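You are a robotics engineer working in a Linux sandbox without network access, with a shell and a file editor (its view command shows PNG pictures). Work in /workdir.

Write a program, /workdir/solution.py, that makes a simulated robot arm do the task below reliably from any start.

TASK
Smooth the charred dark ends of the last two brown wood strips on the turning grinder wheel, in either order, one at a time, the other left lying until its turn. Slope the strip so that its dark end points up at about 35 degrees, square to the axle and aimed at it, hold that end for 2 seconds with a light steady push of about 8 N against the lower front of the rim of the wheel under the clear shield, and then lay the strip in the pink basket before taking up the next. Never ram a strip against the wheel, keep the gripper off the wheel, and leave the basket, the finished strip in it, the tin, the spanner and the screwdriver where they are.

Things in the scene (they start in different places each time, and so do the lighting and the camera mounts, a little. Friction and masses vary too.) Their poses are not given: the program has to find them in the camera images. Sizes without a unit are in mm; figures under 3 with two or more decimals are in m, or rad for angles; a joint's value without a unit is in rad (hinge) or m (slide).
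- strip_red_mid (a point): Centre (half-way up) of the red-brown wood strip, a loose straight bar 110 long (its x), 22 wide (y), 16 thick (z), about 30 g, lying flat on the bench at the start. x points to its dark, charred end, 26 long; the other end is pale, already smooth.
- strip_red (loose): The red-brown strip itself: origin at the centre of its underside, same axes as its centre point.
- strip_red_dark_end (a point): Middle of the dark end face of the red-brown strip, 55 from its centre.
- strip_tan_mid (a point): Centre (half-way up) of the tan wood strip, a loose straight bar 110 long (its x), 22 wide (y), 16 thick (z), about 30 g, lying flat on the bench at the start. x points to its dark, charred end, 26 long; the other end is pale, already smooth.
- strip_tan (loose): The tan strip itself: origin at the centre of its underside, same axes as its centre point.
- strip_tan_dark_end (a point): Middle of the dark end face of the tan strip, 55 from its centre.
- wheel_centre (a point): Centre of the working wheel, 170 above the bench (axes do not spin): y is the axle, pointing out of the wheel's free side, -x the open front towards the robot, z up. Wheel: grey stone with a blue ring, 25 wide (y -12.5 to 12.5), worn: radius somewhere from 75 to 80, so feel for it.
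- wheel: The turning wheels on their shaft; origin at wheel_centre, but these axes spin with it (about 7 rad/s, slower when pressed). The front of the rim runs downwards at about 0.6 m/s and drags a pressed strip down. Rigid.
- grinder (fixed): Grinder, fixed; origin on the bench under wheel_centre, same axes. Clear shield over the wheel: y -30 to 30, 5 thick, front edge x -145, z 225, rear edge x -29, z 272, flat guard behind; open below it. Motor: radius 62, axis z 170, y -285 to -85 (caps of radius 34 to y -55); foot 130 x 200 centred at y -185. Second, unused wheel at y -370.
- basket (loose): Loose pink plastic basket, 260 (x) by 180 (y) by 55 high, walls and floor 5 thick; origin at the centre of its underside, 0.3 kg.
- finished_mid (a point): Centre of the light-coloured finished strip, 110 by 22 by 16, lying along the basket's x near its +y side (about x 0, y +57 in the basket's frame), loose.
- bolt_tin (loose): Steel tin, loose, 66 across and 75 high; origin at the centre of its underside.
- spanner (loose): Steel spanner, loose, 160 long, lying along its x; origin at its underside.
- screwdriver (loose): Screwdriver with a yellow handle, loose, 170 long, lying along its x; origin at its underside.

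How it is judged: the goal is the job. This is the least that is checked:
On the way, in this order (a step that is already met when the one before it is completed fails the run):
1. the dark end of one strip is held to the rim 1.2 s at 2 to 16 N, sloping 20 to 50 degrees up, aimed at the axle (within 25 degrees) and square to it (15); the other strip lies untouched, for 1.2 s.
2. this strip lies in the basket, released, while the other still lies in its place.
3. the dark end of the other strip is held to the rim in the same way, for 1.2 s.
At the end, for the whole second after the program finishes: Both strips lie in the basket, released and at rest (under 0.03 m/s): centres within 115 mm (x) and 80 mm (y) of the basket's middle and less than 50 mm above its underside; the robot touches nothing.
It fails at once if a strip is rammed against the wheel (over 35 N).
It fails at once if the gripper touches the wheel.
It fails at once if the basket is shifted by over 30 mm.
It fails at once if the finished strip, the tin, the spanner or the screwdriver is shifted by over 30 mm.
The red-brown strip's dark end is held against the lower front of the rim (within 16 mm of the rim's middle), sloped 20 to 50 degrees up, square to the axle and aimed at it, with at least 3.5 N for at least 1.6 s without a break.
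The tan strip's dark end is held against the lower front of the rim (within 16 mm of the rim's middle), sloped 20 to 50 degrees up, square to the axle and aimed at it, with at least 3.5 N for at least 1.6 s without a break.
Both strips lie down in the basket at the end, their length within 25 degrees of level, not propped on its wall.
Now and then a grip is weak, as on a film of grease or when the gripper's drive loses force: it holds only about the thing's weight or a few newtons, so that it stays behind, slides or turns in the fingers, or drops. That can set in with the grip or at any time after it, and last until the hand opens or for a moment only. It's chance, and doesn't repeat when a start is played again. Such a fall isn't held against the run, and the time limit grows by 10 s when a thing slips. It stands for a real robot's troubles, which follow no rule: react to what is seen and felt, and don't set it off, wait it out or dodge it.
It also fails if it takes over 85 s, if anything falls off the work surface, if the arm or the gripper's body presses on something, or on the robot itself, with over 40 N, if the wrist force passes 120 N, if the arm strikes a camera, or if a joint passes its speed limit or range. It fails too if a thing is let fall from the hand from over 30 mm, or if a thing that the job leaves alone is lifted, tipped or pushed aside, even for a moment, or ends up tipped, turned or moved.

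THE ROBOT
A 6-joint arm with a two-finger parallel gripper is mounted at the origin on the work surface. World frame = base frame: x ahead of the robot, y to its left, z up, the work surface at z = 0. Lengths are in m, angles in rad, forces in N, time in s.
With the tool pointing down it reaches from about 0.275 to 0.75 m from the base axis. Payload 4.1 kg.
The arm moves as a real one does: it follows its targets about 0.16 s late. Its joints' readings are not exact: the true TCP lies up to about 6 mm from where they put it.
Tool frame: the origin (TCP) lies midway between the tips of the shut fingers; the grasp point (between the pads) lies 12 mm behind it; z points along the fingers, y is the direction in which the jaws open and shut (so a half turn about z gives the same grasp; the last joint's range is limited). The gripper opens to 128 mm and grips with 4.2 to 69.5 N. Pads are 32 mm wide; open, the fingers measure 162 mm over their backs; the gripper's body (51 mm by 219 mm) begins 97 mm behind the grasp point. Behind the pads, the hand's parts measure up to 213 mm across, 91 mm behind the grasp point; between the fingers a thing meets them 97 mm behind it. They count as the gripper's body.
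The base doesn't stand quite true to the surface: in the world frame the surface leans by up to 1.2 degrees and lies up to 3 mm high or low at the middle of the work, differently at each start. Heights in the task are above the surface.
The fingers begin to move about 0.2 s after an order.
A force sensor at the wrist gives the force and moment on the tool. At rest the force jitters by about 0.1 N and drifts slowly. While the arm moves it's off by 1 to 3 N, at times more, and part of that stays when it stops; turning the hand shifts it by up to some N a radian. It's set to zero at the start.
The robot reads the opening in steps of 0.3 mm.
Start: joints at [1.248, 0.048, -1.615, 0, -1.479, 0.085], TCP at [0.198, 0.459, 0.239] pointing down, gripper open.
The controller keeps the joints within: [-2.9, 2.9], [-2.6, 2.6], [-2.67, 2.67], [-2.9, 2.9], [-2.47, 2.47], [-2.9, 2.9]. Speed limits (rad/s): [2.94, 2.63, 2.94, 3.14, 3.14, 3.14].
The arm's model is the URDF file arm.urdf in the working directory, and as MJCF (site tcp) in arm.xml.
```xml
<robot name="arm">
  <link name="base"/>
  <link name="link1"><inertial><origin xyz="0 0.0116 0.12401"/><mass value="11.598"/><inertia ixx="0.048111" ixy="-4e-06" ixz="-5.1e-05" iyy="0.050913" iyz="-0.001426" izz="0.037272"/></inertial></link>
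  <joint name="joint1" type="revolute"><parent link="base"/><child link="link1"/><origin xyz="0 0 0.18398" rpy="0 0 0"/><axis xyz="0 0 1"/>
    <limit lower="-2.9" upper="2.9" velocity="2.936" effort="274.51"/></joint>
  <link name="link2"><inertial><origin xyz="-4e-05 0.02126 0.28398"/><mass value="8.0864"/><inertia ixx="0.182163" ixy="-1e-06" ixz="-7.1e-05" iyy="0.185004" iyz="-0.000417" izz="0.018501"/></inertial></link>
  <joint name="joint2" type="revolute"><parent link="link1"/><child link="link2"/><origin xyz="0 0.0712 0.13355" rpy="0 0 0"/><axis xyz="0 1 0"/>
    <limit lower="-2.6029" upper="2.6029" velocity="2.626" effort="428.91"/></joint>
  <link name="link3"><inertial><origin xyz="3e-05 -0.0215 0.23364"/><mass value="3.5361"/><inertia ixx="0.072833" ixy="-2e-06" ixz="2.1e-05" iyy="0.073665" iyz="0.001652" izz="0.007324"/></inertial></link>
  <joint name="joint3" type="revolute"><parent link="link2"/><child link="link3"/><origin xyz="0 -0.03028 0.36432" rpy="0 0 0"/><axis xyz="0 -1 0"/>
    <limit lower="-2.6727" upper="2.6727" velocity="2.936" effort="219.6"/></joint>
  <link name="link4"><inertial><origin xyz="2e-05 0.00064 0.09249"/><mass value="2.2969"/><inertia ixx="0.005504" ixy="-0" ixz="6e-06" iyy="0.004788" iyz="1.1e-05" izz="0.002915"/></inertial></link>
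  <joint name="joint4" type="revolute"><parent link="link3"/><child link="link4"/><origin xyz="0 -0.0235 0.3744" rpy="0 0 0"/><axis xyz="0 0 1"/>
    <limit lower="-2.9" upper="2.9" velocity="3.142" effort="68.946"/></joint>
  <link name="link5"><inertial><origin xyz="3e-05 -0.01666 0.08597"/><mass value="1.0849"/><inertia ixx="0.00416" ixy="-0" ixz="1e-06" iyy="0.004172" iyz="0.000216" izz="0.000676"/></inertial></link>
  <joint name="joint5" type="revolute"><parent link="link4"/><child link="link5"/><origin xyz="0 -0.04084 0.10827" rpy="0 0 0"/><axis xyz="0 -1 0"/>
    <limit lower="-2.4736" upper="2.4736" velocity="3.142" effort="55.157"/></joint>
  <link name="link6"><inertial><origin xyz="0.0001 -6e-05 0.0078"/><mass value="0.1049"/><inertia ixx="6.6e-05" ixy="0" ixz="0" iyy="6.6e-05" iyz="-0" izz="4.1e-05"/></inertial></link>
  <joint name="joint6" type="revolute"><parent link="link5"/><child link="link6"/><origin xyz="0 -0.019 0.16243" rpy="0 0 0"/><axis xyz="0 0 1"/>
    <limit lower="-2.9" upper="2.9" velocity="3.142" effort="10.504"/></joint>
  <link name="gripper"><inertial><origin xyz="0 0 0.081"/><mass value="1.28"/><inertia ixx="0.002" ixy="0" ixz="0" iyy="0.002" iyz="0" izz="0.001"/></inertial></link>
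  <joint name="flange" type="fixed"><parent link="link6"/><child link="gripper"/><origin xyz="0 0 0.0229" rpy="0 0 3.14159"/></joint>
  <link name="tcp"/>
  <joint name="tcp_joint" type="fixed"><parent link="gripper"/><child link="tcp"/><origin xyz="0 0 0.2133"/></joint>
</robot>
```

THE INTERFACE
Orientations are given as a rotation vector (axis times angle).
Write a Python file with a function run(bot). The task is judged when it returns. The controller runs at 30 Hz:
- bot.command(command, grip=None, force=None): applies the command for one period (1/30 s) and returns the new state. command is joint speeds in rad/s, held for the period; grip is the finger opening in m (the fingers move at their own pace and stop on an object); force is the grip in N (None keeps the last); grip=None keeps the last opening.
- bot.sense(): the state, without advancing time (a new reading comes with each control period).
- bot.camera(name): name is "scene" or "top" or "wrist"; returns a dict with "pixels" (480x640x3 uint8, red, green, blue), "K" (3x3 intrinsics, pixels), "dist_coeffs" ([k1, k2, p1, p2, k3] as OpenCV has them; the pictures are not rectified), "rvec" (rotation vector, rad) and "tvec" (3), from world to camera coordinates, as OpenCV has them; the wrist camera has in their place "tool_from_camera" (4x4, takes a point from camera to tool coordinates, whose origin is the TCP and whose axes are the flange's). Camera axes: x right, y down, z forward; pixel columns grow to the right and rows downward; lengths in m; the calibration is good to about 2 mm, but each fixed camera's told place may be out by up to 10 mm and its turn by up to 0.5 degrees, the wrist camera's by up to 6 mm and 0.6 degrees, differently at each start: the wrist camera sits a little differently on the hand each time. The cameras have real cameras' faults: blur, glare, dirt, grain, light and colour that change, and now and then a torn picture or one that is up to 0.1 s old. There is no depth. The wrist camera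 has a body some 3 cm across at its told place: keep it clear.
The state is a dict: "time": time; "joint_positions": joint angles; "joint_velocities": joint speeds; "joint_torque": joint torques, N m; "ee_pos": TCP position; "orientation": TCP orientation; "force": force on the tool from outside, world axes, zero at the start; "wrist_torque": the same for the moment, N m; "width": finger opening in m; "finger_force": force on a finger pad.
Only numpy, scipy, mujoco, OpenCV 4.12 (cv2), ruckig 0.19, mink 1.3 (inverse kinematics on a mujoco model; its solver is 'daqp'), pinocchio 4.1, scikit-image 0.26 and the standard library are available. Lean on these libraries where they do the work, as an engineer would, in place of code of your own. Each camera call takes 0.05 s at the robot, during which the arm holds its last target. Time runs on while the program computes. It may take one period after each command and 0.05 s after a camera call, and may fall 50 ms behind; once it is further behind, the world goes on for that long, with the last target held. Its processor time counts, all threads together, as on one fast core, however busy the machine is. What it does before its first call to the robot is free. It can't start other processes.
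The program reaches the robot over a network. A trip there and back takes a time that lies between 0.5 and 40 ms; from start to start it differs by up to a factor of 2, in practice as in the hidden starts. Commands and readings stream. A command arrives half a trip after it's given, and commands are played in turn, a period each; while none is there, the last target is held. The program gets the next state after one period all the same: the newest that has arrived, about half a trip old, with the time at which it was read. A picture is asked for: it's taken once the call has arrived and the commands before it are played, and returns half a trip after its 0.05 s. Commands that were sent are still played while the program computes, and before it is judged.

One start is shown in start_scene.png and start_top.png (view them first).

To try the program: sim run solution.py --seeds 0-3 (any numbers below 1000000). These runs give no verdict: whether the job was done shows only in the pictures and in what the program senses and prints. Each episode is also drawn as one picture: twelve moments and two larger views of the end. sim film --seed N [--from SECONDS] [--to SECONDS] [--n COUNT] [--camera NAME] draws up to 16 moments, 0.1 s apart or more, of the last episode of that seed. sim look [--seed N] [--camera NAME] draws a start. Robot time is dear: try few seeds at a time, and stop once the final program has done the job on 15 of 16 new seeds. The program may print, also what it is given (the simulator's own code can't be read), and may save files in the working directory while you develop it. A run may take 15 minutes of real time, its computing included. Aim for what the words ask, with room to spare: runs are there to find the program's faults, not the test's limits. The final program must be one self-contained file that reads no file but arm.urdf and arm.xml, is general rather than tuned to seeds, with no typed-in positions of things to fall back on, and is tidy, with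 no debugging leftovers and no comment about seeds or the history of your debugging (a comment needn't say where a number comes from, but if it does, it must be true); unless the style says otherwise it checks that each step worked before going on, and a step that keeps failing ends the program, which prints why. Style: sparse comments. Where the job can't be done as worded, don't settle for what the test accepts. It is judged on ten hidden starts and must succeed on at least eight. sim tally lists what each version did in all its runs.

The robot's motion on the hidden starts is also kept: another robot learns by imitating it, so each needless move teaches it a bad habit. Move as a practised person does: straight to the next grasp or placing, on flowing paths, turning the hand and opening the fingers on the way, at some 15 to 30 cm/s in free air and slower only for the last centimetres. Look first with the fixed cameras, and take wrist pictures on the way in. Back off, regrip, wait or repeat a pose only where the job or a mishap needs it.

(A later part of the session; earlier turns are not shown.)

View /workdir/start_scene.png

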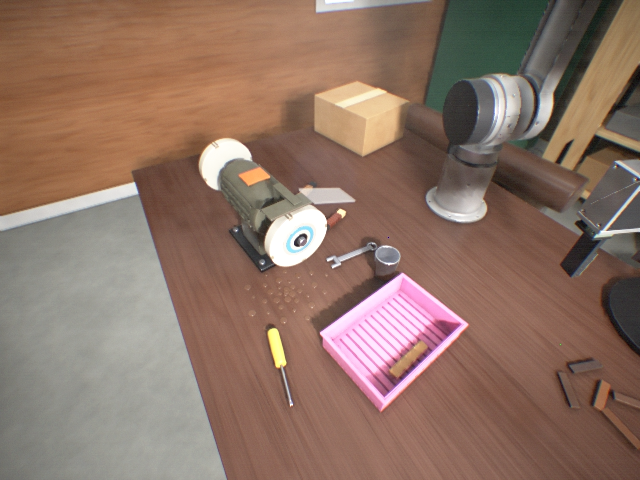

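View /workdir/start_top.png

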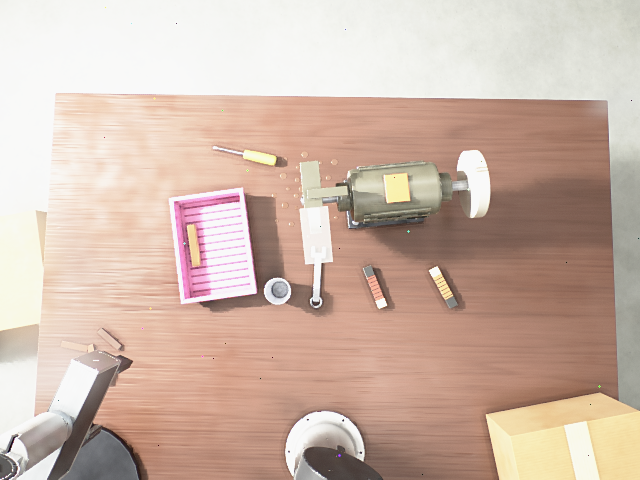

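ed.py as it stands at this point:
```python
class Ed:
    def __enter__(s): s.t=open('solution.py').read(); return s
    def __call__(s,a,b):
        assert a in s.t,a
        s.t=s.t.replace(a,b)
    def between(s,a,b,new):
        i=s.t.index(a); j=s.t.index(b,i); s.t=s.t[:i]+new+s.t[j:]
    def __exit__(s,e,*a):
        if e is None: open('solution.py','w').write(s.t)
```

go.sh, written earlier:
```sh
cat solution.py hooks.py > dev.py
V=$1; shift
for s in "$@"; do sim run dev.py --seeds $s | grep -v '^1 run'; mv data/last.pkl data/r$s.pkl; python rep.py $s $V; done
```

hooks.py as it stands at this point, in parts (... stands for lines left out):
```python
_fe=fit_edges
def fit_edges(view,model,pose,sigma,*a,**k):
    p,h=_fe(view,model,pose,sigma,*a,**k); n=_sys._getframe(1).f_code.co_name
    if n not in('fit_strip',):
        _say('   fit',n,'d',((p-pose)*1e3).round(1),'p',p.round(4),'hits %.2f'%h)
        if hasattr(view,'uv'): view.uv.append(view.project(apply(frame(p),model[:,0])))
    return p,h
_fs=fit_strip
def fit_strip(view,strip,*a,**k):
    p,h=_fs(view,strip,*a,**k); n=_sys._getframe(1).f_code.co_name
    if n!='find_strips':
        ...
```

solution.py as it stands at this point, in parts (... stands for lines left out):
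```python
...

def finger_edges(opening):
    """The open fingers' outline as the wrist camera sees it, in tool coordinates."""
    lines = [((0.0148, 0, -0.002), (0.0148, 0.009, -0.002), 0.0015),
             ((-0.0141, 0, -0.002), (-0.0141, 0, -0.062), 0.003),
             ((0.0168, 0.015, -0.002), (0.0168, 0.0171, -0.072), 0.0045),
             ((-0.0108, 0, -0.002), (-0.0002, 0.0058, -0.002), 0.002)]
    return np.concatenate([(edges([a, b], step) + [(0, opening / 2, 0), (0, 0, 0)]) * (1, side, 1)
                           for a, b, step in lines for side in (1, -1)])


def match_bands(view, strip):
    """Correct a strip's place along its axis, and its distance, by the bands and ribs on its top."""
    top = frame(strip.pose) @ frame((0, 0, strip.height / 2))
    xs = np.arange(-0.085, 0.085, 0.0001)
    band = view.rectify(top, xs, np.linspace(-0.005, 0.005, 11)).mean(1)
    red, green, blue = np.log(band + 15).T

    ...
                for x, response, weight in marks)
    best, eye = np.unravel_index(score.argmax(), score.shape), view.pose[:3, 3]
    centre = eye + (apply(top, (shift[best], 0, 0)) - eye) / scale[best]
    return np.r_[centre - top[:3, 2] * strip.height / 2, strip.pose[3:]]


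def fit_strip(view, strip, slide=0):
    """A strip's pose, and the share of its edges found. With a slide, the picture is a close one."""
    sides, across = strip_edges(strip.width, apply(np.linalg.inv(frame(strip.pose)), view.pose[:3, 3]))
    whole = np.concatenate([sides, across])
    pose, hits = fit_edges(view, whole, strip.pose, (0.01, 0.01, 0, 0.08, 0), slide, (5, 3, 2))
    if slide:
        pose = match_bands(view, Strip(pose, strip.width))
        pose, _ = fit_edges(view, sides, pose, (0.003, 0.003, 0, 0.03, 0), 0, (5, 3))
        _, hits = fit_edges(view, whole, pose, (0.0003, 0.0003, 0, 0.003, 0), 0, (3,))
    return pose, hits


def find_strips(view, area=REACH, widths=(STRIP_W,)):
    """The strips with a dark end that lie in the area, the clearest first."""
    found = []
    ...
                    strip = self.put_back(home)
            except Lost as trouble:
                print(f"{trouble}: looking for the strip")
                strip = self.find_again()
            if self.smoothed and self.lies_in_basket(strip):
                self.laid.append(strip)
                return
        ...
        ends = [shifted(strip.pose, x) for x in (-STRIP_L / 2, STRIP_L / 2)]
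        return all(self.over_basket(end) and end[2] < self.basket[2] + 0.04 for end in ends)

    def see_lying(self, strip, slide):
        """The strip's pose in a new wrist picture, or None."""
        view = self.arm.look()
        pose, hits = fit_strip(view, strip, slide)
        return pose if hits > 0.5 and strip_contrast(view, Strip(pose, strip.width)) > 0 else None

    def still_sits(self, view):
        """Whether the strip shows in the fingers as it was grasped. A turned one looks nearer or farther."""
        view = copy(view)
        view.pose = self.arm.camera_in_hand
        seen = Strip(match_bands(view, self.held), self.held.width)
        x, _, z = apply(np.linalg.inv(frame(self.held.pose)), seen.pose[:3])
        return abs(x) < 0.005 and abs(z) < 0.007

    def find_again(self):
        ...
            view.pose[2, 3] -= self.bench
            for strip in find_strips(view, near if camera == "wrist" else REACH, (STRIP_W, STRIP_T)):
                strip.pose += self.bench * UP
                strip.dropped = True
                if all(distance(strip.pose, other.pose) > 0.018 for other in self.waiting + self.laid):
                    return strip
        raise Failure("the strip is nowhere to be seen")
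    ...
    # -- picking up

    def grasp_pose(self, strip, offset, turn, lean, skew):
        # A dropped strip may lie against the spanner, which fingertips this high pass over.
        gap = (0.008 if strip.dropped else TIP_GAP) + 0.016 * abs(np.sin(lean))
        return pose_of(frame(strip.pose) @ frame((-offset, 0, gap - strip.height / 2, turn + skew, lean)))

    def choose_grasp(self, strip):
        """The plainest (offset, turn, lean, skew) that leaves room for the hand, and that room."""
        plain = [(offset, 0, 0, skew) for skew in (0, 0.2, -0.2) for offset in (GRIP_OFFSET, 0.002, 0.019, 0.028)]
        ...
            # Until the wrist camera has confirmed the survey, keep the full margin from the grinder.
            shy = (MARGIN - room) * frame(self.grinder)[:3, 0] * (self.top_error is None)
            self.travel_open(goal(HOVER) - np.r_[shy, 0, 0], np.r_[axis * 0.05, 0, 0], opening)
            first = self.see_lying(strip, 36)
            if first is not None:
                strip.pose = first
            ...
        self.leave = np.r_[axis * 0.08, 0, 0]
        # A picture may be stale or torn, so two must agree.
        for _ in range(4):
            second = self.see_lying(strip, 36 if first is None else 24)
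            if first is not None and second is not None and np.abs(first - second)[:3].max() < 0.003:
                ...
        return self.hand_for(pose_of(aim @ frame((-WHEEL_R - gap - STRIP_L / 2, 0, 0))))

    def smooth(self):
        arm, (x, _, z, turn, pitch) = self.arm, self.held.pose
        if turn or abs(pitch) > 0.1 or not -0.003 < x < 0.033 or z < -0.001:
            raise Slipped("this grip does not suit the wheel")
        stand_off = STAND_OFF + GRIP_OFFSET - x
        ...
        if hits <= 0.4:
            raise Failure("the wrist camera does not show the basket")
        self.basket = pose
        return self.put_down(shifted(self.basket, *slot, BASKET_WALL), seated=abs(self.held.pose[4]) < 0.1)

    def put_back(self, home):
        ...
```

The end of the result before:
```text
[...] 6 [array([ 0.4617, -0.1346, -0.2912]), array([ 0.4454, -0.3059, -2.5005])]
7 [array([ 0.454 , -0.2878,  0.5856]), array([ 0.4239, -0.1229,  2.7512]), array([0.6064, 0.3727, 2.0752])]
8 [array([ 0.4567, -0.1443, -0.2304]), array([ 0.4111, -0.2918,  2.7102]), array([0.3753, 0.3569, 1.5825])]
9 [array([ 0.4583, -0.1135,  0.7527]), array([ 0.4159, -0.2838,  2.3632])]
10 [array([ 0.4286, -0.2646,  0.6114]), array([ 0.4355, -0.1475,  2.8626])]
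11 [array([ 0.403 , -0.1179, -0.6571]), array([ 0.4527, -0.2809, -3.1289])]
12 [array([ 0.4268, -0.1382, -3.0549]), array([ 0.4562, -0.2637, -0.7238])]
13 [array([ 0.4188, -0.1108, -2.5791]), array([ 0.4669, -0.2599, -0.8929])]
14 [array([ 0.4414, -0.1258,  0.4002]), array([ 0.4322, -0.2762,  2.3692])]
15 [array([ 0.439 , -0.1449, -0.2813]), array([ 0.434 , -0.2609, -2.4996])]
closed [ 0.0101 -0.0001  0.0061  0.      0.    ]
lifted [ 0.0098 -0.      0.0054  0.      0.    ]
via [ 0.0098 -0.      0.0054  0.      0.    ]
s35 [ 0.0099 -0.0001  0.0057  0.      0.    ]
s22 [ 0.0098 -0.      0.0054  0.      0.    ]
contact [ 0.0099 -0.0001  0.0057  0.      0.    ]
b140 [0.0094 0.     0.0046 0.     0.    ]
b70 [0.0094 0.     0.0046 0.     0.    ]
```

```bash
cd /workdir; python - <<'E'
from ed import Ed
with Ed() as r:
    r('''by the bands and ribs on its top."""''','''by the bands and ribs on its top.

    Returns the pose and how well the pattern matches, from 0 to 1.
    """''')
    r('''    return np.r_[centre - top[:3, 2] * strip.height / 2, strip.pose[3:]]
''','''    found = np.maximum([np.interp(shift[best] + scale[best] * x, xs, response) for x, response, _ in marks], 0)
    match = np.average(found / (found + 0.1), weights=[weight for _, _, weight in marks])
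    return np.r_[centre - top[:3, 2] * strip.height / 2, strip.pose[3:]], match
''')
    r.between("def fit_strip","def find_strips",'''def fit_strip(view, strip, slide=0, reaches=(5, 3, 2)):
    eye = apply(np.linalg.inv(frame(strip.pose)), view.pose[:3, 3])
    return fit_edges(view, np.concatenate(strip_edges(strip.width, eye)), strip.pose,
                     (0.01, 0.01, 0, 0.08, 0), slide, reaches)


def fit_strip_close(view, strip, slide):
    """A strip's pose in a wrist picture, or None."""
    pose, _ = fit_strip(view, strip, slide)
    pose, match = match_bands(view, Strip(pose, strip.width))
    sides, _ = strip_edges(strip.width, apply(np.linalg.inv(frame(pose)), view.pose[:3, 3]))
    pose, _ = fit_edges(view, sides, pose, (0.003, 0.003, 0, 0.03, 0), 0, (5, 3))
    return pose if match > GOOD_MATCH else None


''')
    r("def fit_strip(view, strip, slide=0, reaches=(5, 3, 2))","def fit_strip(view, strip, slide=0)");r("slide, reaches)\n\n\ndef fit_strip_close","slide, (5, 3, 2))\n\n\ndef fit_strip_close")
    r.between("    def see_lying","    def still_sits","")
    r("self.see_lying(strip,","fit_strip_close(arm.look(), strip,")
    r('''        seen = Strip(match_bands(view, self.held), self.held.width)
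        x, _, z = apply(np.linalg.inv(frame(self.held.pose)), seen.pose[:3])
        return abs(x)''','''        pose, match = match_bands(view, self.held)
        x, _, z = apply(np.linalg.inv(frame(self.held.pose)), pose[:3])
        return match > GOOD_MATCH and abs(x)''')
    r("\nDOWN =","GOOD_MATCH = 0.5\n\nDOWN =")
    r("-0.002), (0.0148, 0.009, -0.002)","-0.001), (0.0148, 0.009, -0.001)");r("0, -0.002), (-0.0141, 0, -0.062)","0, -0.001), (-0.0141, 0, -0.061)");r("0.015, -0.002), (0.0168, 0.0171, -0.072)","0.015, -0.001), (0.0168, 0.0171, -0.071)");r("0, -0.002), (-0.0002, 0.0058, -0.002)","0, -0.001), (-0.0002, 0.0058, -0.001)");r("-0.111","-0.110")
    r.between("        # A dropped strip may lie against","    def choose_grasp",'''        pose, gap = strip.pose.copy(), TIP_GAP
        if strip.dropped:
            # It may be propped on something, or lie against the spanner, which fingertips this high pass over.
            flat = (self.basket[2] + BASKET_WALL if self.over_basket(pose) else self.bench) + strip.height / 2
            pose[2], gap = np.clip(pose[2], flat - 0.003, flat + 0.004), 0.008
        rise = gap + 0.016 * abs(np.sin(lean)) - strip.height / 2
        return pose_of(frame(pose) @ frame((-offset, 0, rise, turn + skew, lean)))

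''')
    r("if turn or abs(pitch) > 0.1 or not -0.003 < x < 0.033 or z < -0.001:","if turn or abs(pitch) > 0.1 or not -0.003 < x < 0.033 or self.held.dropped:")
    r("(x, _, z, turn, pitch) = self.arm","(x, _, _, turn, pitch) = self.arm")
    r("strip = self.find_again()","strip = self.find_again()\n                strip.dropped = distance(strip.pose, home) > 0.04")
    r("                strip.dropped = True\n","")
    r("seated=abs(self.held.pose[4]) < 0.1","seated=not self.held.dropped and abs(self.held.pose[4]) < 0.1")
s=open('hooks.py').read()
a=s.index('_fs=fit_strip');b=s.index('_vi=View')
s=s[:a]+'''_mb=match_bands
def match_bands(view,strip):
    p,h=_mb(view,strip); n=_sys._getframe(1).f_code.co_name
    _say('   bands',n,'d',((p-strip.pose)*1e3).round(1),'p',p.round(4),'match %.2f'%h)
    view.uv.append(view.project(apply(frame(p),np.concatenate(strip_edges(strip.width))[:,0])))
    return p,h
'''+s[b:]
s=s.replace("('fit_strip',)","('fit_strip','fit_strip_close')")
open('hooks.py','w').write(s)
E
cat > a9.py <<'E'
exec(open('a5.py').read().split('for tg')[0])
T=[];F=[];rng=np.random.default_rng(0)
for tg,sh,s,t0 in pics[9:]:
    v=View(sh,j.arm.camera_in_hand,400);T.append(match_bands(v,Strip(np.array([.011,0,.005,0,0])))[1])
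    F+=[match_bands(v,Strip(np.array([.011,rng.choice([-1,1])*rng.uniform(.02,.1),.005,rng.uniform(-.3,.3),0])))[1] for _ in range(20)]
    F2=[match_bands(v,Strip(np.array([.011,0,.005,a,b])))[1] for a,b in((np.pi,0),(0,.2),(0,.5),(0,-.2),(0,-.5))];print(np.array(F2))
print(np.array(T),np.sort(F)[-10:],np.median(F))
E
python a9.py; bash go.sh -v 10
```

```text
[0.5986 0.6831 0.2986 0.6722 0.5052]
[0.5969 0.6999 0.3469 0.6729 0.5022]
[0.6305 0.7614 0.3641 0.7532 0.556 ]
[0.5973 0.7845 0.367  0.7623 0.4649]
[0.6266 0.7823 0.3875 0.7607 0.4814]
[0.3001 0.3834 0.24   0.4409 0.363 ]
[0.6454 0.7408 0.3559 0.7332 0.5116]
[0.6495 0.7552 0.3594 0.7865 0.5094]
[0.8192 0.84   0.8558 0.8531 0.8511 0.4631 0.8714 0.8658] [0.4127 0.4134 0.4148 0.415  0.4151 0.4253 0.4273 0.4372 0.4459 0.4459] 0.284082569071366
seed 10: ran (31.31 s, 0.4 s of it while the program computed)
  peaks (forces smoothed over 0.04 s; joint_speed as a share of its limit): {'wrist_N': 24.59, 'joint_speed': 0.84}
  printed:
    strip 1 is smoothed and lies in the basket
    strip 2 is smoothed and lies in the basket
seed 10 drawn, picture: /workdir/pics/film_21_10.png
 0.00    fit calibrate_camera d [-3.1 -2.1  2.5 -1.9  0.3  4.4] p [-0.0031 -0.0021  0.0025 -0.0019  0.0003  0.0044] hits 1.00
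 0.00    fit calibrate_camera d [-0.2  0.2 -0.1 -0.1 -1.4  1.1] p [-0.0034 -0.0019  0.0023 -0.002  -0.0011  0.0054] hits 0.98
 0.00 survey
 0.00    fit find_thing d [-2.  -0.8 -3.9 11.2 -0. ] p [ 0.652   0.0052 -0.0039  0.0461 -0.    ] hits 0.99
 0.00    fit find_thing d [  0.9   0.4   3.9 -19.5  -0. ] p [ 0.5269  0.3224  0.0039 -0.0631 -0.    ] hits 0.98
 0.00    fit find_thing d [-1.2  0.7  0.2 -0.   0. ] p [ 0.4088  0.1107  0.0002 -0.      0.    ] hits 1.00
 0.00 pick
 0.00 choose_grasp ((0.01, 0, 0, 0), np.float64(0.02349085419898333))
 4.02    bands fit_strip_close d [-1.1  0.8  3.1  0.   0. ] p [ 0.4408 -0.1532  0.0111  2.8509  0.    ] match 0.82
 4.58    bands fit_strip_close d [ 0.8 -0.2  0.   0.   0. ] p [ 0.4392 -0.1516  0.0111  2.8543 -0.    ] match 0.86
 5.54 smooth
 7.97    bands still_sits d [-0.4 -0.   0.4  0.   0. ] p [ 0.0093 -0.      0.0054  0.     -0.    ] match 0.89
 7.97    fit check_at_wheel d [ 6.8  4.1 -0.1 -0.6  0. ] p [ 0.6626  0.0051  0.0029  0.0455 -0.    ] hits 0.97
 7.97 press
11.23 pressed True
11.53 lay_in_basket
13.43    bands still_sits d [-0.8  0.  -0.4  0.   0. ] p [ 0.0089  0.      0.0046  0.     -0.    ] match 0.85
13.43    fit lay_in_basket d [-0.   4.5  1.2  5.7 -0. ] p [ 0.5307  0.3229  0.0042 -0.0574 -0.    ] hits 0.88
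13.43 put_down
14.57 release
14.96    bands fit_strip_close d [ 0.  -0.1  1.5  0.   0. ] p [ 0.5796  0.3184  0.0204 -0.0715 -0.    ] match 0.86
14.96 pick
14.96 choose_grasp ((0.01, 0, 0, 0), np.float64(0.03))
18.12    bands fit_strip_close d [0.1 0.  1.  0.  0. ] p [ 0.4337 -0.2711  0.0121  0.6042 -0.    ] match 0.77
18.68    bands fit_strip_close d [-0.8 -0.4 -1.3  0.   0. ] p [ 0.4321 -0.2688  0.0108  0.6136  0.    ] match 0.79
19.65 smooth
21.54    bands still_sits d [ 0.1 -0.2  2.2  0.   0. ] p [ 0.0101 -0.0002  0.0072  0.      0.    ] match 0.86
21.54    fit check_at_wheel d [ 0.   0.8 -1.8  0.2 -0. ] p [ 0.6626  0.0059  0.0011  0.0456 -0.    ] hits 0.92
21.54 press
24.81 pressed True
25.14 lay_in_basket
26.90    bands still_sits d [-0.8  0.  -0.4  0.   0. ] p [0.0092 0.     0.0046 0.     0.    ] match 0.82
26.90    fit lay_in_basket d [-11.3   0.8   1.6  -3.9  -0. ] p [ 0.5193  0.3237  0.0059 -0.0613 -0.    ] hits 0.73
26.90 put_down
28.53 release
28.93    bands fit_strip_close d [ 1.9 -0.3  2.2  0.   0. ] p [ 0.4699  0.2964  0.0203 -0.0679  0.    ] match 0.83
  pick t 0.9-5.5 maxF 4.4;  press t 8.0-11.2 maxF 8.5; contact at +0.9s f [4.6 3.  7.9 8.3 8.3 8.3 8.3 8.4 8.3 8.4 8.3] q3 -2.522
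  put_down t 13.5-14.6 maxF 9.4;  pick t 15.0-19.6 maxF 2.8;  press t 21.6-24.8 maxF 9.0; contact at +1.1s f [2.9 7.5 8.9 8.8 8.8 8.8 8.9 8.8 8.9 8.8] q3 -2.508
  put_down t 26.9-28.5 maxF 27.9;
```

View /workdir/data/v10.png

View /workdir/pics/film_21_10.png

```bash
cd /workdir; cat > tr.py <<'E'
import pickle,sys,numpy as np
np.set_printoptions(linewidth=200,suppress=True,precision=1)
L=pickle.load(open(f'data/r{sys.argv[1]}.pkl','rb'));log=L['log'];a,b,n=map(float,sys.argv[2:5]);prev=log[0]
for k,l in enumerate(log):
    if a<=l['time']<=b and k%n==0:print('%.2f %-8s'%(l['time'],l['ph'][:8]),l['ee_pos']*1e3,np.degrees(l['p'][3:]),'v %.0f'%(1e3*np.linalg.norm(l['ee_pos']-prev['ee_pos'])/max(l['time']-prev['time'],1e-3)),l['force'],'w %.1f ff %.0f'%(l['width']*1e3,l['finger_force']))
    prev=l
E
python tr.py 10 0 15 3;python tr.py 10 27.5 29 1
```

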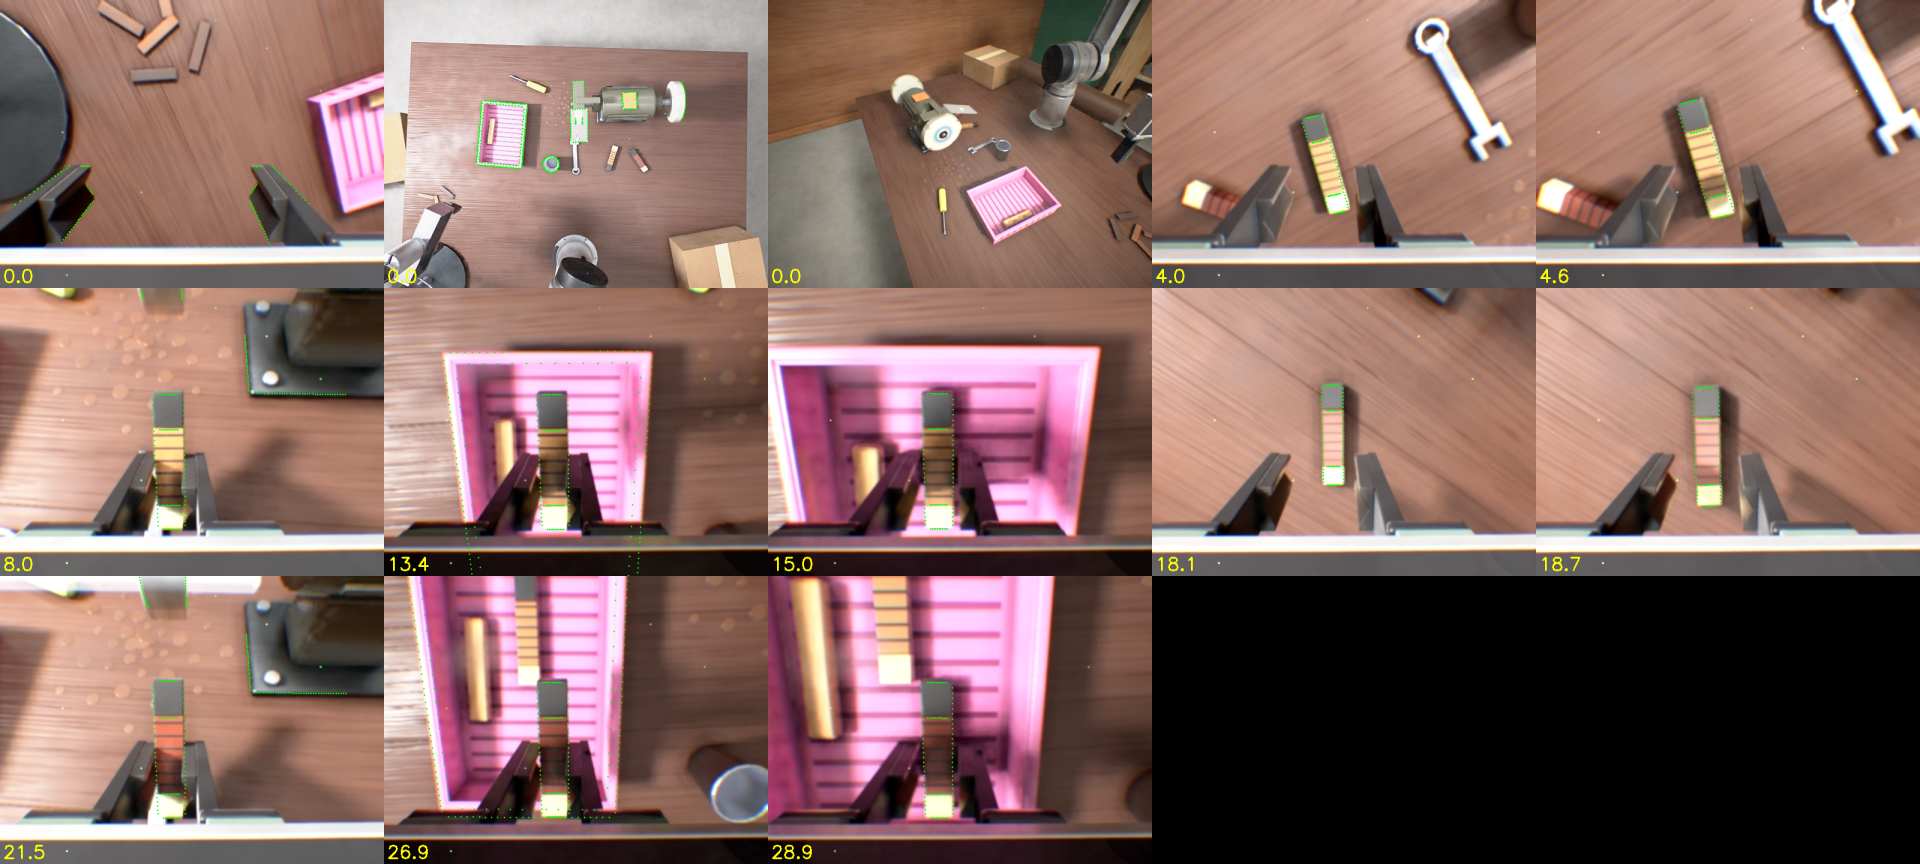

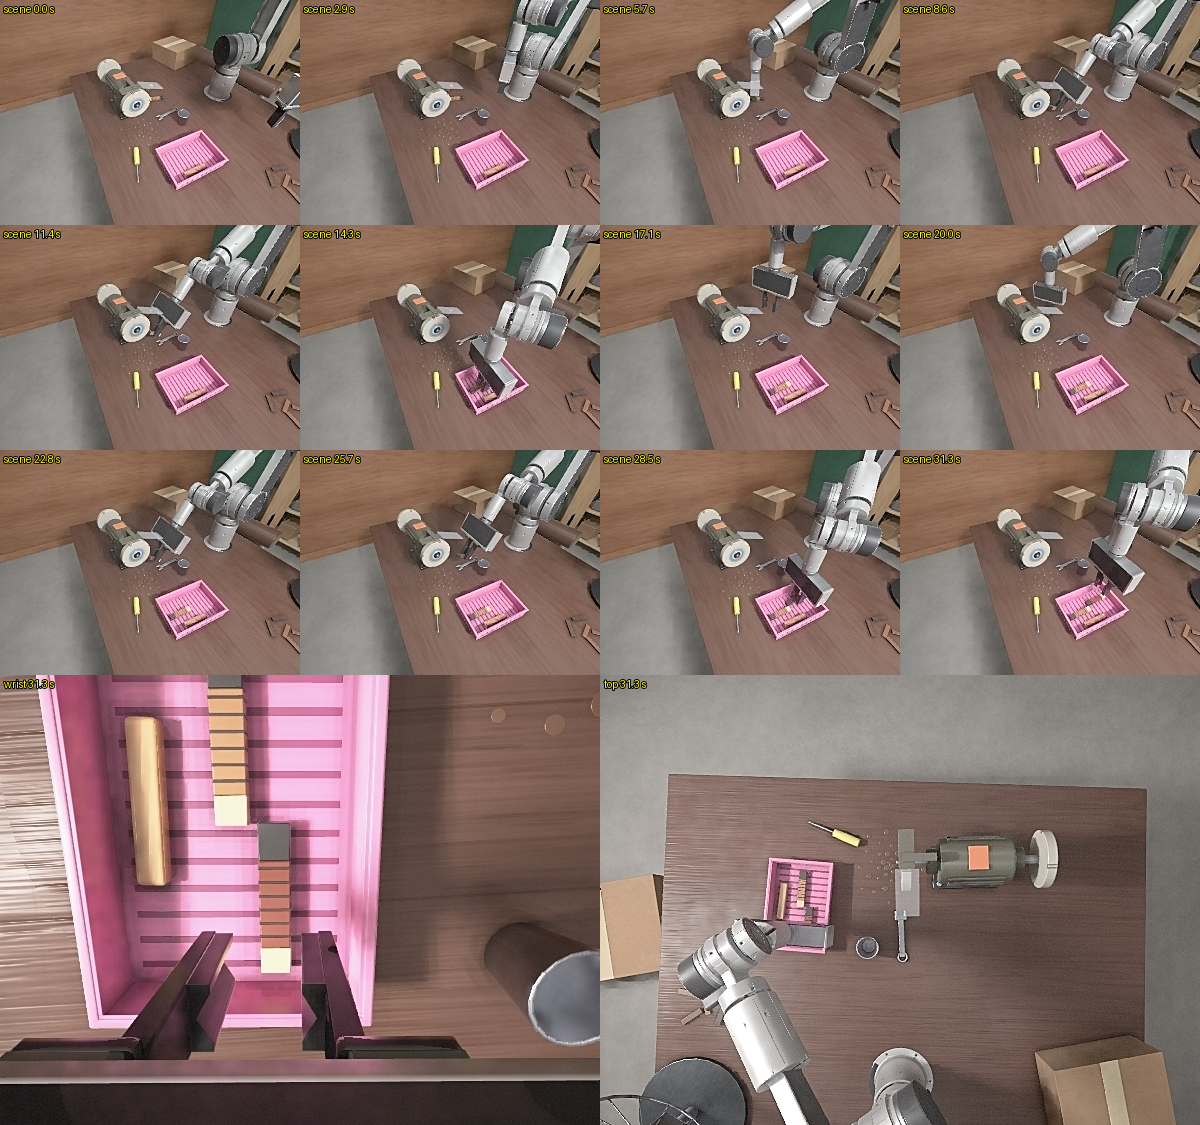

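```text
0.86 pick     [198.1 458.5 237.8] [66.6 -0.1] v 0 [-0.   0.1 -0. ] w 128.6 ff 0
0.96 pick     [198.1 458.5 237.8] [67.  -0.1] v 1 [ 0.1 -0.  -0.1] w 128.6 ff 0
1.06 pick     [198.  458.2 237.7] [68.3 -0.1] v 7 [0.2 0.4 0.4] w 128.6 ff 0
1.16 pick     [196.8 455.4 236.8] [70.9 -0.1] v 50 [0.4 0.4 0.4] w 117.0 ff 0
1.26 pick     [192.8 446.3 234.5] [74.6 -0.1] v 129 [0.3 1.4 0.4] w 96.8 ff 0
1.36 pick     [186.6 430.  231.3] [78.9 -0.1] v 200 [0.6 1.  1.3] w 75.9 ff 0
1.46 pick     [179.4 407.8 227.6] [83.2 -0.1] v 250 [-0.  -1.  -0.1] w 56.8 ff 0
1.56 pick     [173.3 382.6 223.5] [87.6 -0.1] v 265 [-0.7 -0.1 -0.6] w 52.5 ff 0
1.66 pick     [169.4 357.2 219.2] [91.9 -0.1] v 257 [-0.2 -0.3 -0.3] w 52.2 ff 0
1.76 pick     [167.6 331.7 214.5] [96.1 -0.1] v 265 [-0.7 -0.2  0.6] w 51.9 ff 0
1.86 pick     [167.4 305.7 209.4] [100.3  -0.1] v 265 [ 0.1 -0.5  0.2] w 51.9 ff 0
1.96 pick     [168.9 279.8 204.3] [104.4  -0. ] v 266 [-1.   0.2 -0.1] w 51.9 ff 0
2.06 pick     [172.2 254.  199.3] [108.3  -0. ] v 264 [ 0.6 -0.3 -0.5] w 51.9 ff 0
2.16 pick     [177.1 228.5 194.2] [112.2  -0. ] v 265 [ 0.5 -1.5  0.2] w 51.9 ff 0
2.26 pick     [183.6 203.3 189.2] [115.8  -0. ] v 266 [ 0.1 -1.  -0. ] w 51.9 ff 0
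2.36 pick     [191.6 178.4 184.2] [119.4  -0. ] v 267 [ 0.1 -1.8 -0. ] w 51.9 ff 0
2.46 pick     [201.1 153.9 179.2] [122.7  -0. ] v 269 [-0.1 -1.2  0.2] w 51.9 ff 0
2.56 pick     [211.4 129.3 174.2] [125.9  -0. ] v 272 [-0.3 -2.1  1.3] w 51.9 ff 0
2.66 pick     [223.2 105.5 169.1] [128.9  -0. ] v 271 [ 0.4 -0.9 -1.6] w 51.9 ff 0
2.76 pick     [236.2  82.2 164.3] [131.8  -0. ] v 273 [ 0.3 -0.9 -1.7] w 51.9 ff 0
2.86 pick     [249.7  59.  158.9] [134.5  -0. ] v 274 [ 0.6 -1.7  0.3] w 51.9 ff 0
2.96 pick     [264.   36.4 153.4] [137.  -0.] v 274 [ 0.9 -1.1  0.7] w 51.9 ff 0
3.06 pick     [279.3  14.4 148.1] [139.3  -0. ] v 274 [ 1.  -1.5 -0.6] w 51.9 ff 0
3.16 pick     [295.5  -7.1 142.7] [141.4  -0. ] v 274 [-0.6 -2.4 -0.4] w 51.9 ff 0
3.26 pick     [312.3 -28.  137.1] [143.4  -0. ] v 275 [ 0.3 -1.2  0.3] w 51.9 ff 0
3.36 pick     [329.8 -48.3 131.2] [145.1  -0. ] v 276 [ 0.9 -2.2 -1.2] w 51.9 ff 0
3.46 pick     [348.1 -68.1 125. ] [146.7  -0. ] v 276 [ 1.4 -1.9 -0.4] w 51.9 ff 0
3.56 pick     [367.  -87.2 118.4] [148.1  -0. ] v 277 [ 1.1 -2.  -1.1] w 51.9 ff 0
3.66 pick     [ 386.4 -105.7  111. ] [149.1  -0. ] v 279 [ 1.  -2.2  0.7] w 51.9 ff 0
3.76 pick     [ 405.7 -122.9  102.5] [149.6  -0. ] v 267 [ 2.6 -2.8  2.1] w 51.9 ff 0
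3.86 pick     [ 422.  -136.9   92.6] [149.6  -0. ] v 218 [ 1.6 -3.5  0.6] w 51.9 ff 0
4.05 pick     [ 435.8 -148.9   75. ] [149.6   0. ] v 109 [ 1.8 -2.  -1.3] w 51.9 ff 0
4.15 pick     [ 436.6 -149.5   72.4] [149.5  -0. ] v 20 [ 0.5 -1.4  0.1] w 51.9 ff 0
4.25 pick     [ 441.  -150.7   71.3] [149.4  -0. ] v 58 [ 0.5 -1.4  0.9] w 51.9 ff 0
4.35 pick     [ 446.  -152.7   64.3] [149.3  -0. ] v 107 [ 0.5 -1.7  0.5] w 51.9 ff 0
4.45 pick     [ 449.4 -154.7   51.6] [149.3  -0. ] v 141 [ 1.2 -3.   0.1] w 51.9 ff 0
4.64 pick     [ 448.6 -155.5   33.3] [149.3  -0. ] v 39 [ 0.4 -1.9 -1.1] w 51.9 ff 0
4.74 pick     [ 450.  -155.9   33.1] [149.3  -0. ] v 26 [ 0.8 -1.8 -0.1] w 51.9 ff 0
4.84 pick     [ 452.7 -156.5   32.1] [149.4  -0. ] v 32 [ 1.6 -2.   1.4] w 51.9 ff 0
4.94 pick     [ 452.7 -156.5   26.3] [149.4  -0. ] v 76 [ 1.5 -1.5  0.9] w 51.9 ff 0
5.04 pick     [ 450.4 -155.5   16.9] [149.4  -0. ] v 102 [ 0.6 -2.7 -0.2] w 51.9 ff 0
5.14 pick     [ 448.1 -154.5    8.6] [149.4  -0. ] v 72 [-0.1 -2.2 -0.9] w 51.9 ff 0
5.24 pick     [ 447.7 -154.3    5.5] [149.4  -0. ] v 15 [ 0.7 -1.9 -0.3] w 51.9 ff 0
5.34 pick     [ 448.6 -154.6    5.8] [149.4  -0. ] v 13 [ 1.1 -1.9 -0.1] w 51.9 ff 0
5.44 pick     [ 449.5 -154.7    6.7] [149.4  -0. ] v 14 [ 1.1 -1.9 -0.1] w 40.3 ff 0
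5.54 pick     [ 450.  -154.8    7.2] [149.4  -0. ] v 4 [ 0.7 -2.1  0.1] w 21.8 ff 60
5.64 smooth   [ 450.  -154.8    7.2] [149.4   0. ] v 1 [ 0.7 -1.6 -0.2] w 21.8 ff 60
5.74 smooth   [ 450.  -154.8    7.2] [149.2   0.1] v 1 [ 0.6 -1.7 -0.5] w 21.8 ff 60
5.84 smooth   [ 448.8 -154.5    8.5] [147.5   0.5] v 33 [ 1.1 -2.  -1.5] w 21.8 ff 60
5.94 smooth   [ 445.8 -153.8   15.3] [142.8   1.6] v 99 [ 1.4 -1.7 -1. ] w 21.8 ff 60
6.04 smooth   [ 440.2 -151.7   28.5] [135.5   3.3] v 165 [ 1.5 -0.5 -0.2] w 21.8 ff 60
6.14 smooth   [ 430.1 -148.    44. ] [127.2   5.3] v 197 [ 0.8 -2.4 -1. ] w 21.8 ff 60
6.24 smooth   [ 415.5 -142.6   56.7] [118.1   7.5] v 200 [ 0.9 -2.3 -0.2] w 21.8 ff 60
6.34 smooth   [ 399.3 -136.1   65.5] [108.6   9.7] v 192 [ 1. -1. -1.] w 21.8 ff 60
6.44 smooth   [ 383.8 -128.9   71.7] [98.5 12.1] v 176 [-0.5 -1.9  0.4] w 21.8 ff 60
6.54 smooth   [ 370.1 -121.2   76.6] [87.9 14.7] v 160 [ 0.2 -0.5 -0.4] w 21.8 ff 60
6.64 smooth   [ 358.5 -113.    80.6] [77.  17.3] v 141 [ 1.1 -0.  -0.8] w 21.8 ff 60
6.74 smooth   [ 349.6 -104.    83.9] [65.9 19.9] v 129 [-0.2 -0.6 -0.4] w 21.8 ff 60
6.84 smooth   [343.8 -94.5  86.4] [54.9 22.5] v 106 [-0.6 -0.2  0.5] w 21.8 ff 60
6.94 smooth   [342.3 -84.7  88. ] [44.3 25.1] v 100 [-0.4 -0.5  0.7] w 21.8 ff 60
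7.04 smooth   [345.3 -74.6  88.6] [34.6 27.4] v 111 [ 0.6  1.1 -0.2] w 21.8 ff 60
7.14 smooth   [353.1 -65.   88.2] [26.  29.4] v 132 [ 0.5 -0.5 -1.3] w 21.8 ff 60
7.24 smooth   [365.8 -56.1  87. ] [18.7 31.2] v 167 [-0.4 -0.2 -0.8] w 21.8 ff 60
7.34 smooth   [383.2 -47.3  85.7] [12.8 32.6] v 203 [ 0.   1.  -0.1] w 21.8 ff 60
7.44 smooth   [403.6 -39.   84. ] [ 8.1 33.7] v 229 [ 0.5  1.8 -0.9] w 21.8 ff 60
7.54 smooth   [426.3 -30.3  81.9] [ 4.9 34.5] v 250 [0.3 0.9 0.3] w 21.8 ff 60
7.64 smooth   [450.2 -21.4  78.1] [ 3.3 34.8] v 256 [2.1 0.8 0.4] w 21.8 ff 60
7.74 smooth   [470.5 -12.7  70.4] [ 2.7 35. ] v 220 [2.1 0.7 0.5] w 21.8 ff 60
7.84 smooth   [486.   -7.4  62.8] [ 2.6 35. ] v 158 [ 2.7  1.5 -0.4] w 21.8 ff 60
8.03 press    [503.   -5.5  60.4] [ 2.6 35. ] v 59 [ 2.1  0.7 -0.7] w 21.8 ff 60
8.13 press    [506.3  -5.7  63.4] [ 2.6 35. ] v 43 [ 1.3  1.6 -0.5] w 21.8 ff 60
8.23 press    [510.5  -5.5  67.7] [ 2.6 35. ] v 74 [ 0.6  1.5 -0.2] w 21.8 ff 60
8.33 press    [516.8  -5.1  71.9] [ 2.6 35. ] v 72 [1.3 1.2 0.2] w 21.8 ff 60
8.43 press    [522.1  -4.1  73.4] [ 2.6 35. ] v 50 [1.8 1.2 0.1] w 21.8 ff 60
8.53 press    [526.1  -2.9  73.6] [ 2.6 35. ] v 39 [ 1.3  1.1 -0.6] w 21.8 ff 60
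8.63 press    [530.4  -1.9  75.1] [ 2.6 35. ] v 50 [ 1.   1.3 -0.1] w 21.8 ff 60
8.73 press    [535.6  -1.   78.4] [ 2.6 35. ] v 69 [ 1.6  1.3 -0.7] w 21.8 ff 60
8.83 press    [541.   -0.6  82.3] [ 2.6 35. ] v 64 [ 1.6  1.5 -0.7] w 21.8 ff 60
8.93 press    [543.3  -0.4  83.7] [ 2.6 35. ] v 3 [-1.4  0.9 -2.8] w 21.8 ff 60
9.03 press    [543.5  -0.3  83.4] [ 2.6 35. ] v 2 [ 0.8  1.  -1.2] w 21.8 ff 60
9.13 press    [543.5  -0.3  83.4] [ 2.6 35. ] v 0 [-0.6  1.  -2.4] w 21.8 ff 60
9.23 press    [543.5  -0.2  83.4] [ 2.6 35. ] v 1 [-2.3  0.7 -4. ] w 21.8 ff 60
9.33 press    [543.5  -0.2  83.5] [ 2.6 35. ] v 1 [-3.8  0.5 -5.5] w 21.8 ff 60
9.43 press    [543.4  -0.1  83.5] [ 2.6 35. ] v 1 [-4.5  0.7 -6.1] w 21.8 ff 60
9.53 press    [543.4  -0.2  83.5] [ 2.6 35. ] v 1 [-4.5  0.8 -6.1] w 21.8 ff 60
9.63 press    [543.5  -0.2  83.5] [ 2.6 35. ] v 1 [-4.3  0.8 -6.2] w 21.8 ff 60
9.73 press    [543.4  -0.2  83.5] [ 2.6 35. ] v 2 [-4.5  0.8 -6.1] w 21.8 ff 60
9.83 press    [543.4  -0.2  83.5] [ 2.6 35. ] v 1 [-4.5  0.8 -6.1] w 21.8 ff 60
9.93 press    [543.4  -0.2  83.5] [ 2.6 35. ] v 1 [-4.6  0.7 -6.1] w 21.8 ff 60
10.03 press    [543.4  -0.2  83.5] [ 2.6 35. ] v 0 [-4.6  0.7 -6.1] w 21.8 ff 60
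10.13 press    [543.4  -0.2  83.5] [ 2.6 35. ] v 1 [-4.6  0.7 -6.2] w 21.8 ff 60
10.23 press    [543.4  -0.2  83.5] [ 2.6 35. ] v 0 [-4.5  0.7 -6. ] w 21.8 ff 60
10.33 press    [543.4  -0.2  83.5] [ 2.6 35. ] v 1 [-4.6  0.7 -6.2] w 21.8 ff 60
10.43 press    [543.4  -0.2  83.5] [ 2.6 35. ] v 1 [-4.5  0.6 -6.2] w 21.8 ff 60
10.53 press    [543.4  -0.2  83.5] [ 2.6 35. ] v 0 [-4.7  0.8 -6.2] w 21.8 ff 60
10.63 press    [543.4  -0.2  83.5] [ 2.6 35. ] v 0 [-4.6  0.6 -6.1] w 21.8 ff 60
10.73 press    [543.4  -0.2  83.6] [ 2.6 35. ] v 1 [-4.6  0.7 -6.2] w 21.8 ff 60
10.83 press    [543.4  -0.2  83.5] [ 2.6 35. ] v 0 [-4.5  0.7 -6.2] w 21.8 ff 60
10.93 press    [543.4  -0.2  83.5] [ 2.6 35. ] v 1 [-4.5  0.7 -6. ] w 21.8 ff 60
11.03 press    [543.4  -0.2  83.5] [ 2.6 35. ] v 2 [-4.6  0.7 -6.1] w 21.8 ff 60
11.13 press    [543.4  -0.2  83.5] [ 2.6 35. ] v 1 [-4.6  0.7 -6.1] w 21.8 ff 60
11.23 press    [543.4  -0.2  83.5] [ 2.6 35. ] v 1 [-4.5  0.6 -6.1] w 21.8 ff 60
11.33 smooth   [543.4  -0.2  83.5] [ 2.6 35. ] v 1 [-4.5  0.7 -6.2] w 21.8 ff 60
11.43 smooth   [543.4  -0.2  83.5] [ 2.6 35. ] v 1 [-4.2  0.7 -5.8] w 21.8 ff 60
11.53 smooth   [543.4  -0.1  83.6] [ 2.6 35. ] v 2 [ 0.9  1.4 -1.7] w 21.8 ff 60
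11.63 lay_in_b [540.4  -0.5  81.8] [ 2.6 34.8] v 68 [2.4 1.4 0.5] w 21.8 ff 60
11.73 lay_in_b [531.8  -0.8  77.4] [ 2.4 34. ] v 102 [ 2.3  0.8 -0.5] w 21.8 ff 60
11.83 lay_in_b [520.5   0.5  76.6] [ 2.1 32.2] v 119 [ 1.4  0.6 -1.2] w 21.8 ff 60
11.93 lay_in_b [508.9   6.9  82.8] [ 1.6 29.6] v 167 [ 1.5 -0.4 -1.8] w 21.8 ff 60
12.03 lay_in_b [499.1  20.4  95.5] [ 1.1 26.7] v 232 [ 1.4  0.9 -1.8] w 21.8 ff 60
12.13 lay_in_b [493.9  40.1 112. ] [ 0.6 23.6] v 272 [ 1.4  0.6 -1.2] w 21.8 ff 60
12.23 lay_in_b [491.5  62.5 126.1] [ 0.  20.5] v 262 [ 1.8 -0.   0.5] w 21.8 ff 60
12.33 lay_in_b [490.4  85.2 135.1] [-0.5 17.4] v 237 [2.1 0.7 0.3] w 21.8 ff 60
12.43 lay_in_b [490.7 108.5 140.1] [-1.  14.5] v 239 [0.8 0.4 0.9] w 21.8 ff 60
12.53 lay_in_b [493.2 132.2 143. ] [-1.5 11.7] v 242 [ 0.8  0.2 -0.5] w 21.8 ff 60
12.63 lay_in_b [497.9 156.2 144.4] [-2.  9.] v 248 [ 1.6  1.6 -0.1] w 21.8 ff 60
12.73 lay_in_b [504.5 180.3 144.2] [-2.4  6.6] v 251 [1.6 1.3 0.5] w 21.8 ff 60
12.83 lay_in_b [512.6 204.3 142.6] [-2.8  4.4] v 256 [ 1.3  1.1 -0.2] w 21.8 ff 60
12.93 lay_in_b [522.3 228.1 139.7] [-3.2  2.5] v 260 [2.2 0.5 0.3] w 21.8 ff 60
13.03 lay_in_b [533.4 251.6 135.7] [-3.4  1.1] v 266 [ 0.9  1.6 -0.5] w 21.8 ff 60
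13.13 lay_in_b [545.9 274.5 130.4] [-3.6  0.3] v 265 [ 1.   2.  -0.7] w 21.8 ff 60
13.23 lay_in_b [558.3 294.5 123.1] [-3.6  0. ] v 232 [ 2.6  2.4 -0. ] w 21.8 ff 60
13.33 lay_in_b [567.2 307.7 113.7] [-3.6 -0. ] v 160 [ 2.6  2.  -0.6] w 21.8 ff 60
13.53 put_down [567.5 312.4 101.1] [-3.6 -0. ] v 17 [ 1.2  1.3 -0.8] w 21.8 ff 60
13.63 put_down [568.6 313.3 101.7] [-3.6 -0. ] v 27 [1.  0.9 0.6] w 21.8 ff 60
13.73 put_down [571.  315.   98.2] [-3.5 -0. ] v 66 [1.4 1.2 0.5] w 21.8 ff 60
13.83 put_down [571.  315.9  86.6] [-3.4 -0. ] v 138 [ 2.1  0.9 -0.1] w 21.8 ff 60
13.93 put_down [569.3 316.1  71.1] [-3.4 -0. ] v 159 [ 1.1  1.2 -0.6] w 21.8 ff 60
14.03 put_down [568.3 316.6  56.7] [-3.3 -0. ] v 134 [ 0.5  1.  -1.5] w 21.8 ff 60
14.13 put_down [568.6 317.6  44.9] [-3.3 -0. ] v 113 [ 1.4  0.9 -0. ] w 21.8 ff 60
14.23 put_down [569.3 318.6  34.1] [-3.3 -0. ] v 107 [ 1.6  1.2 -1. ] w 21.8 ff 60
14.33 put_down [569.2 318.8  23.8] [-3.3 -0. ] v 97 [ 1.4  1.5 -0.5] w 21.8 ff 60
14.43 put_down [568.4 318.3  16.8] [-3.3 -0. ] v 53 [ 0.9  1.2 -1.4] w 21.8 ff 60
14.53 put_down [568.6 318.4  15.2] [-3.3 -0. ] v 3 [-0.4  0.7  8. ] w 21.8 ff 60
14.63 release  [569.5 319.   15.5] [-3.3 -0. ] v 9 [0.8 1.3 2.7] w 21.8 ff 60
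14.73 release  [569.8 319.2  15.5] [-3.3 -0. ] v 3 [0.6 1.1 3.4] w 21.8 ff 60
14.83 release  [570.  319.3  15.5] [-3.3 -0. ] v 2 [ 1.   1.3 -0.2] w 23.1 ff 0
27.50 put_down [463.3 295.4  58.8] [-3.5 -0. ] v 127 [1.3 1.1 0. ] w 21.8 ff 60
27.53 put_down [462.6 295.5  54.8] [-3.5 -0. ] v 121 [ 0.9  1.3 -0.3] w 21.8 ff 60
27.57 put_down [462.1 295.8  51. ] [-3.5 -0. ] v 113 [1.  0.7 0.1] w 21.8 ff 60
27.60 put_down [461.8 296.   47.4] [-3.5 -0. ] v 110 [ 1.   1.3 -0.5] w 21.8 ff 60
27.63 put_down [461.5 296.3  43.7] [-3.5 -0. ] v 111 [1.  0.9 0. ] w 21.8 ff 60
27.67 put_down [461.3 296.5  40.1] [-3.5 -0. ] v 110 [0.9 1.  0.1] w 21.8 ff 60
27.70 put_down [461.1 296.7  36.4] [-3.5 -0. ] v 111 [ 1.   0.9 -0.1] w 21.8 ff 60
27.73 put_down [460.9 296.8  32.7] [-3.5 -0. ] v 112 [ 0.9  1.  -0.4] w 21.8 ff 60
27.77 put_down [460.6 296.7  29.1] [-3.5 -0. ] v 109 [ 0.8  0.9 -0.3] w 21.8 ff 60
27.80 put_down [460.2 296.5  25.7] [-3.5 -0. ] v 102 [ 1.2  1.7 -0.3] w 21.8 ff 60
27.83 put_down [459.8 296.3  22.6] [-3.5 -0. ] v 93 [ 1.1  1.  -0.8] w 21.8 ff 60
27.87 put_down [459.4 296.   20.2] [-3.5 -0. ] v 74 [ 1.1  1.1 -1.1] w 21.8 ff 60
27.90 put_down [459.1 295.8  18.3] [-3.5 -0. ] v 56 [ 0.6  1.  -1.3] w 21.8 ff 60
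27.93 put_down [459.1 295.8  17.1] [-3.5 -0. ] v 36 [ 1.3  1.2 -1.4] w 21.8 ff 60
27.97 put_down [459.2 295.9  16.5] [-3.5 -0. ] v 18 [ 1.2  1.  -1.1] w 21.8 ff 60
28.00 put_down [459.5 296.1  16.4] [-3.5 -0. ] v 12 [ 1.2  1.2 -0.8] w 21.8 ff 60
28.03 put_down [459.8 296.4  16.5] [-3.5 -0. ] v 13 [ 1.2  1.  -0.6] w 21.8 ff 60
28.07 put_down [460.1 296.6  16.6] [-3.5 -0. ] v 11 [ 1.3  1.3 -0.5] w 21.8 ff 60
28.10 put_down [460.4 296.7  16.7] [-3.5 -0. ] v 11 [ 1.3  1.  -0.5] w 21.8 ff 60
28.13 put_down [460.5 296.9  16.8] [-3.5 -0. ] v 8 [ 1.2  0.9 -0.1] w 21.8 ff 60
28.17 put_down [460.7 297.   16.9] [-3.5 -0. ] v 7 [1.4 1.2 0.1] w 21.8 ff 60
28.20 put_down [460.8 297.1  16.9] [-3.5 -0. ] v 4 [ 1.   1.2 -0.1] w 21.8 ff 60
28.23 put_down [461.  297.2  16.9] [-3.5 -0. ] v 4 [ 1.2  1.2 -0. ] w 21.8 ff 60
28.27 put_down [461.  297.2  16.9] [-3.5 -0. ] v 2 [ 1.3  1.1 -0.3] w 21.8 ff 60
28.30 put_down [461.  297.3  16.8] [-3.5 -0. ] v 3 [ 1.2  0.9 -0.3] w 21.8 ff 60
28.33 put_down [461.  297.3  16.7] [-3.5 -0. ] v 3 [ 1.3  1.  -0.1] w 21.8 ff 60
28.37 put_down [461.  297.3  16.5] [-3.5 -0. ] v 6 [ 1.2  1.2 -0.3] w 21.8 ff 60
28.40 put_down [460.9 297.2  16.3] [-3.5 -0. ] v 7 [ 1.2  1.4 -0.4] w 21.8 ff 60
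28.43 put_down [460.8 297.2  16. ] [-3.5 -0. ] v 10 [ 1.1  1.5 -0.3] w 21.8 ff 60
28.47 put_down [460.7 297.1  15.8] [-3.5 -0. ] v 6 [-0.7  0.4 10.3] w 21.8 ff 60
28.50 put_down [460.7 297.2  15.7] [-3.5 -0. ] v 2 [-2.9 -0.6 26. ] w 21.8 ff 60
28.53 put_down [460.8 297.1  15.7] [-3.5 -0. ] v 1 [-2.8 -1.6 22.3] w 21.8 ff 60
28.57 release  [460.8 297.2  15.7] [-3.5 -0. ] v 1 [-1.4 -0.4 17.5] w 21.8 ff 60
28.60 release  [460.8 297.2  15.7] [-3.5 -0. ] v 1 [-1.8 -0.7 19.8] w 21.8 ff 60
28.63 release  [460.8 297.2  15.7] [-3.5 -0. ] v 1 [-2.5 -0.7 22.9] w 21.8 ff 60
28.67 release  [460.8 297.2  15.7] [-3.5 -0. ] v 0 [-2.7 -0.8 24.3] w 21.8 ff 60
28.70 release  [460.8 297.2  15.7] [-3.5 -0. ] v 1 [-2.7 -0.9 24.3] w 21.8 ff 60
28.73 release  [460.8 297.2  15.7] [-3.5 -0. ] v 1 [-2.7 -0.8 24.3] w 21.8 ff 60
28.77 release  [460.8 297.2  15.7] [-3.5 -0. ] v 1 [-2.7 -0.7 24.4] w 21.8 ff 60
28.80 release  [460.8 297.3  15.5] [-3.5 -0. ] v 7 [ 0.2  0.3 -0.9] w 23.1 ff 0
28.83 release  [461.1 297.5  15.3] [-3.5 -0. ] v 13 [2.2 2.1 1.4] w 27.4 ff 0
28.97          [460.3 296.9  13.9] [-3.5 -0. ] v 13 [ 1.1  1.2 -0.3] w 35.5 ff 0
29.00          [460.2 296.8  13.7] [-3.5 -0. ] v 5 [1.4 1.1 0.3] w 35.8 ff 0
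```

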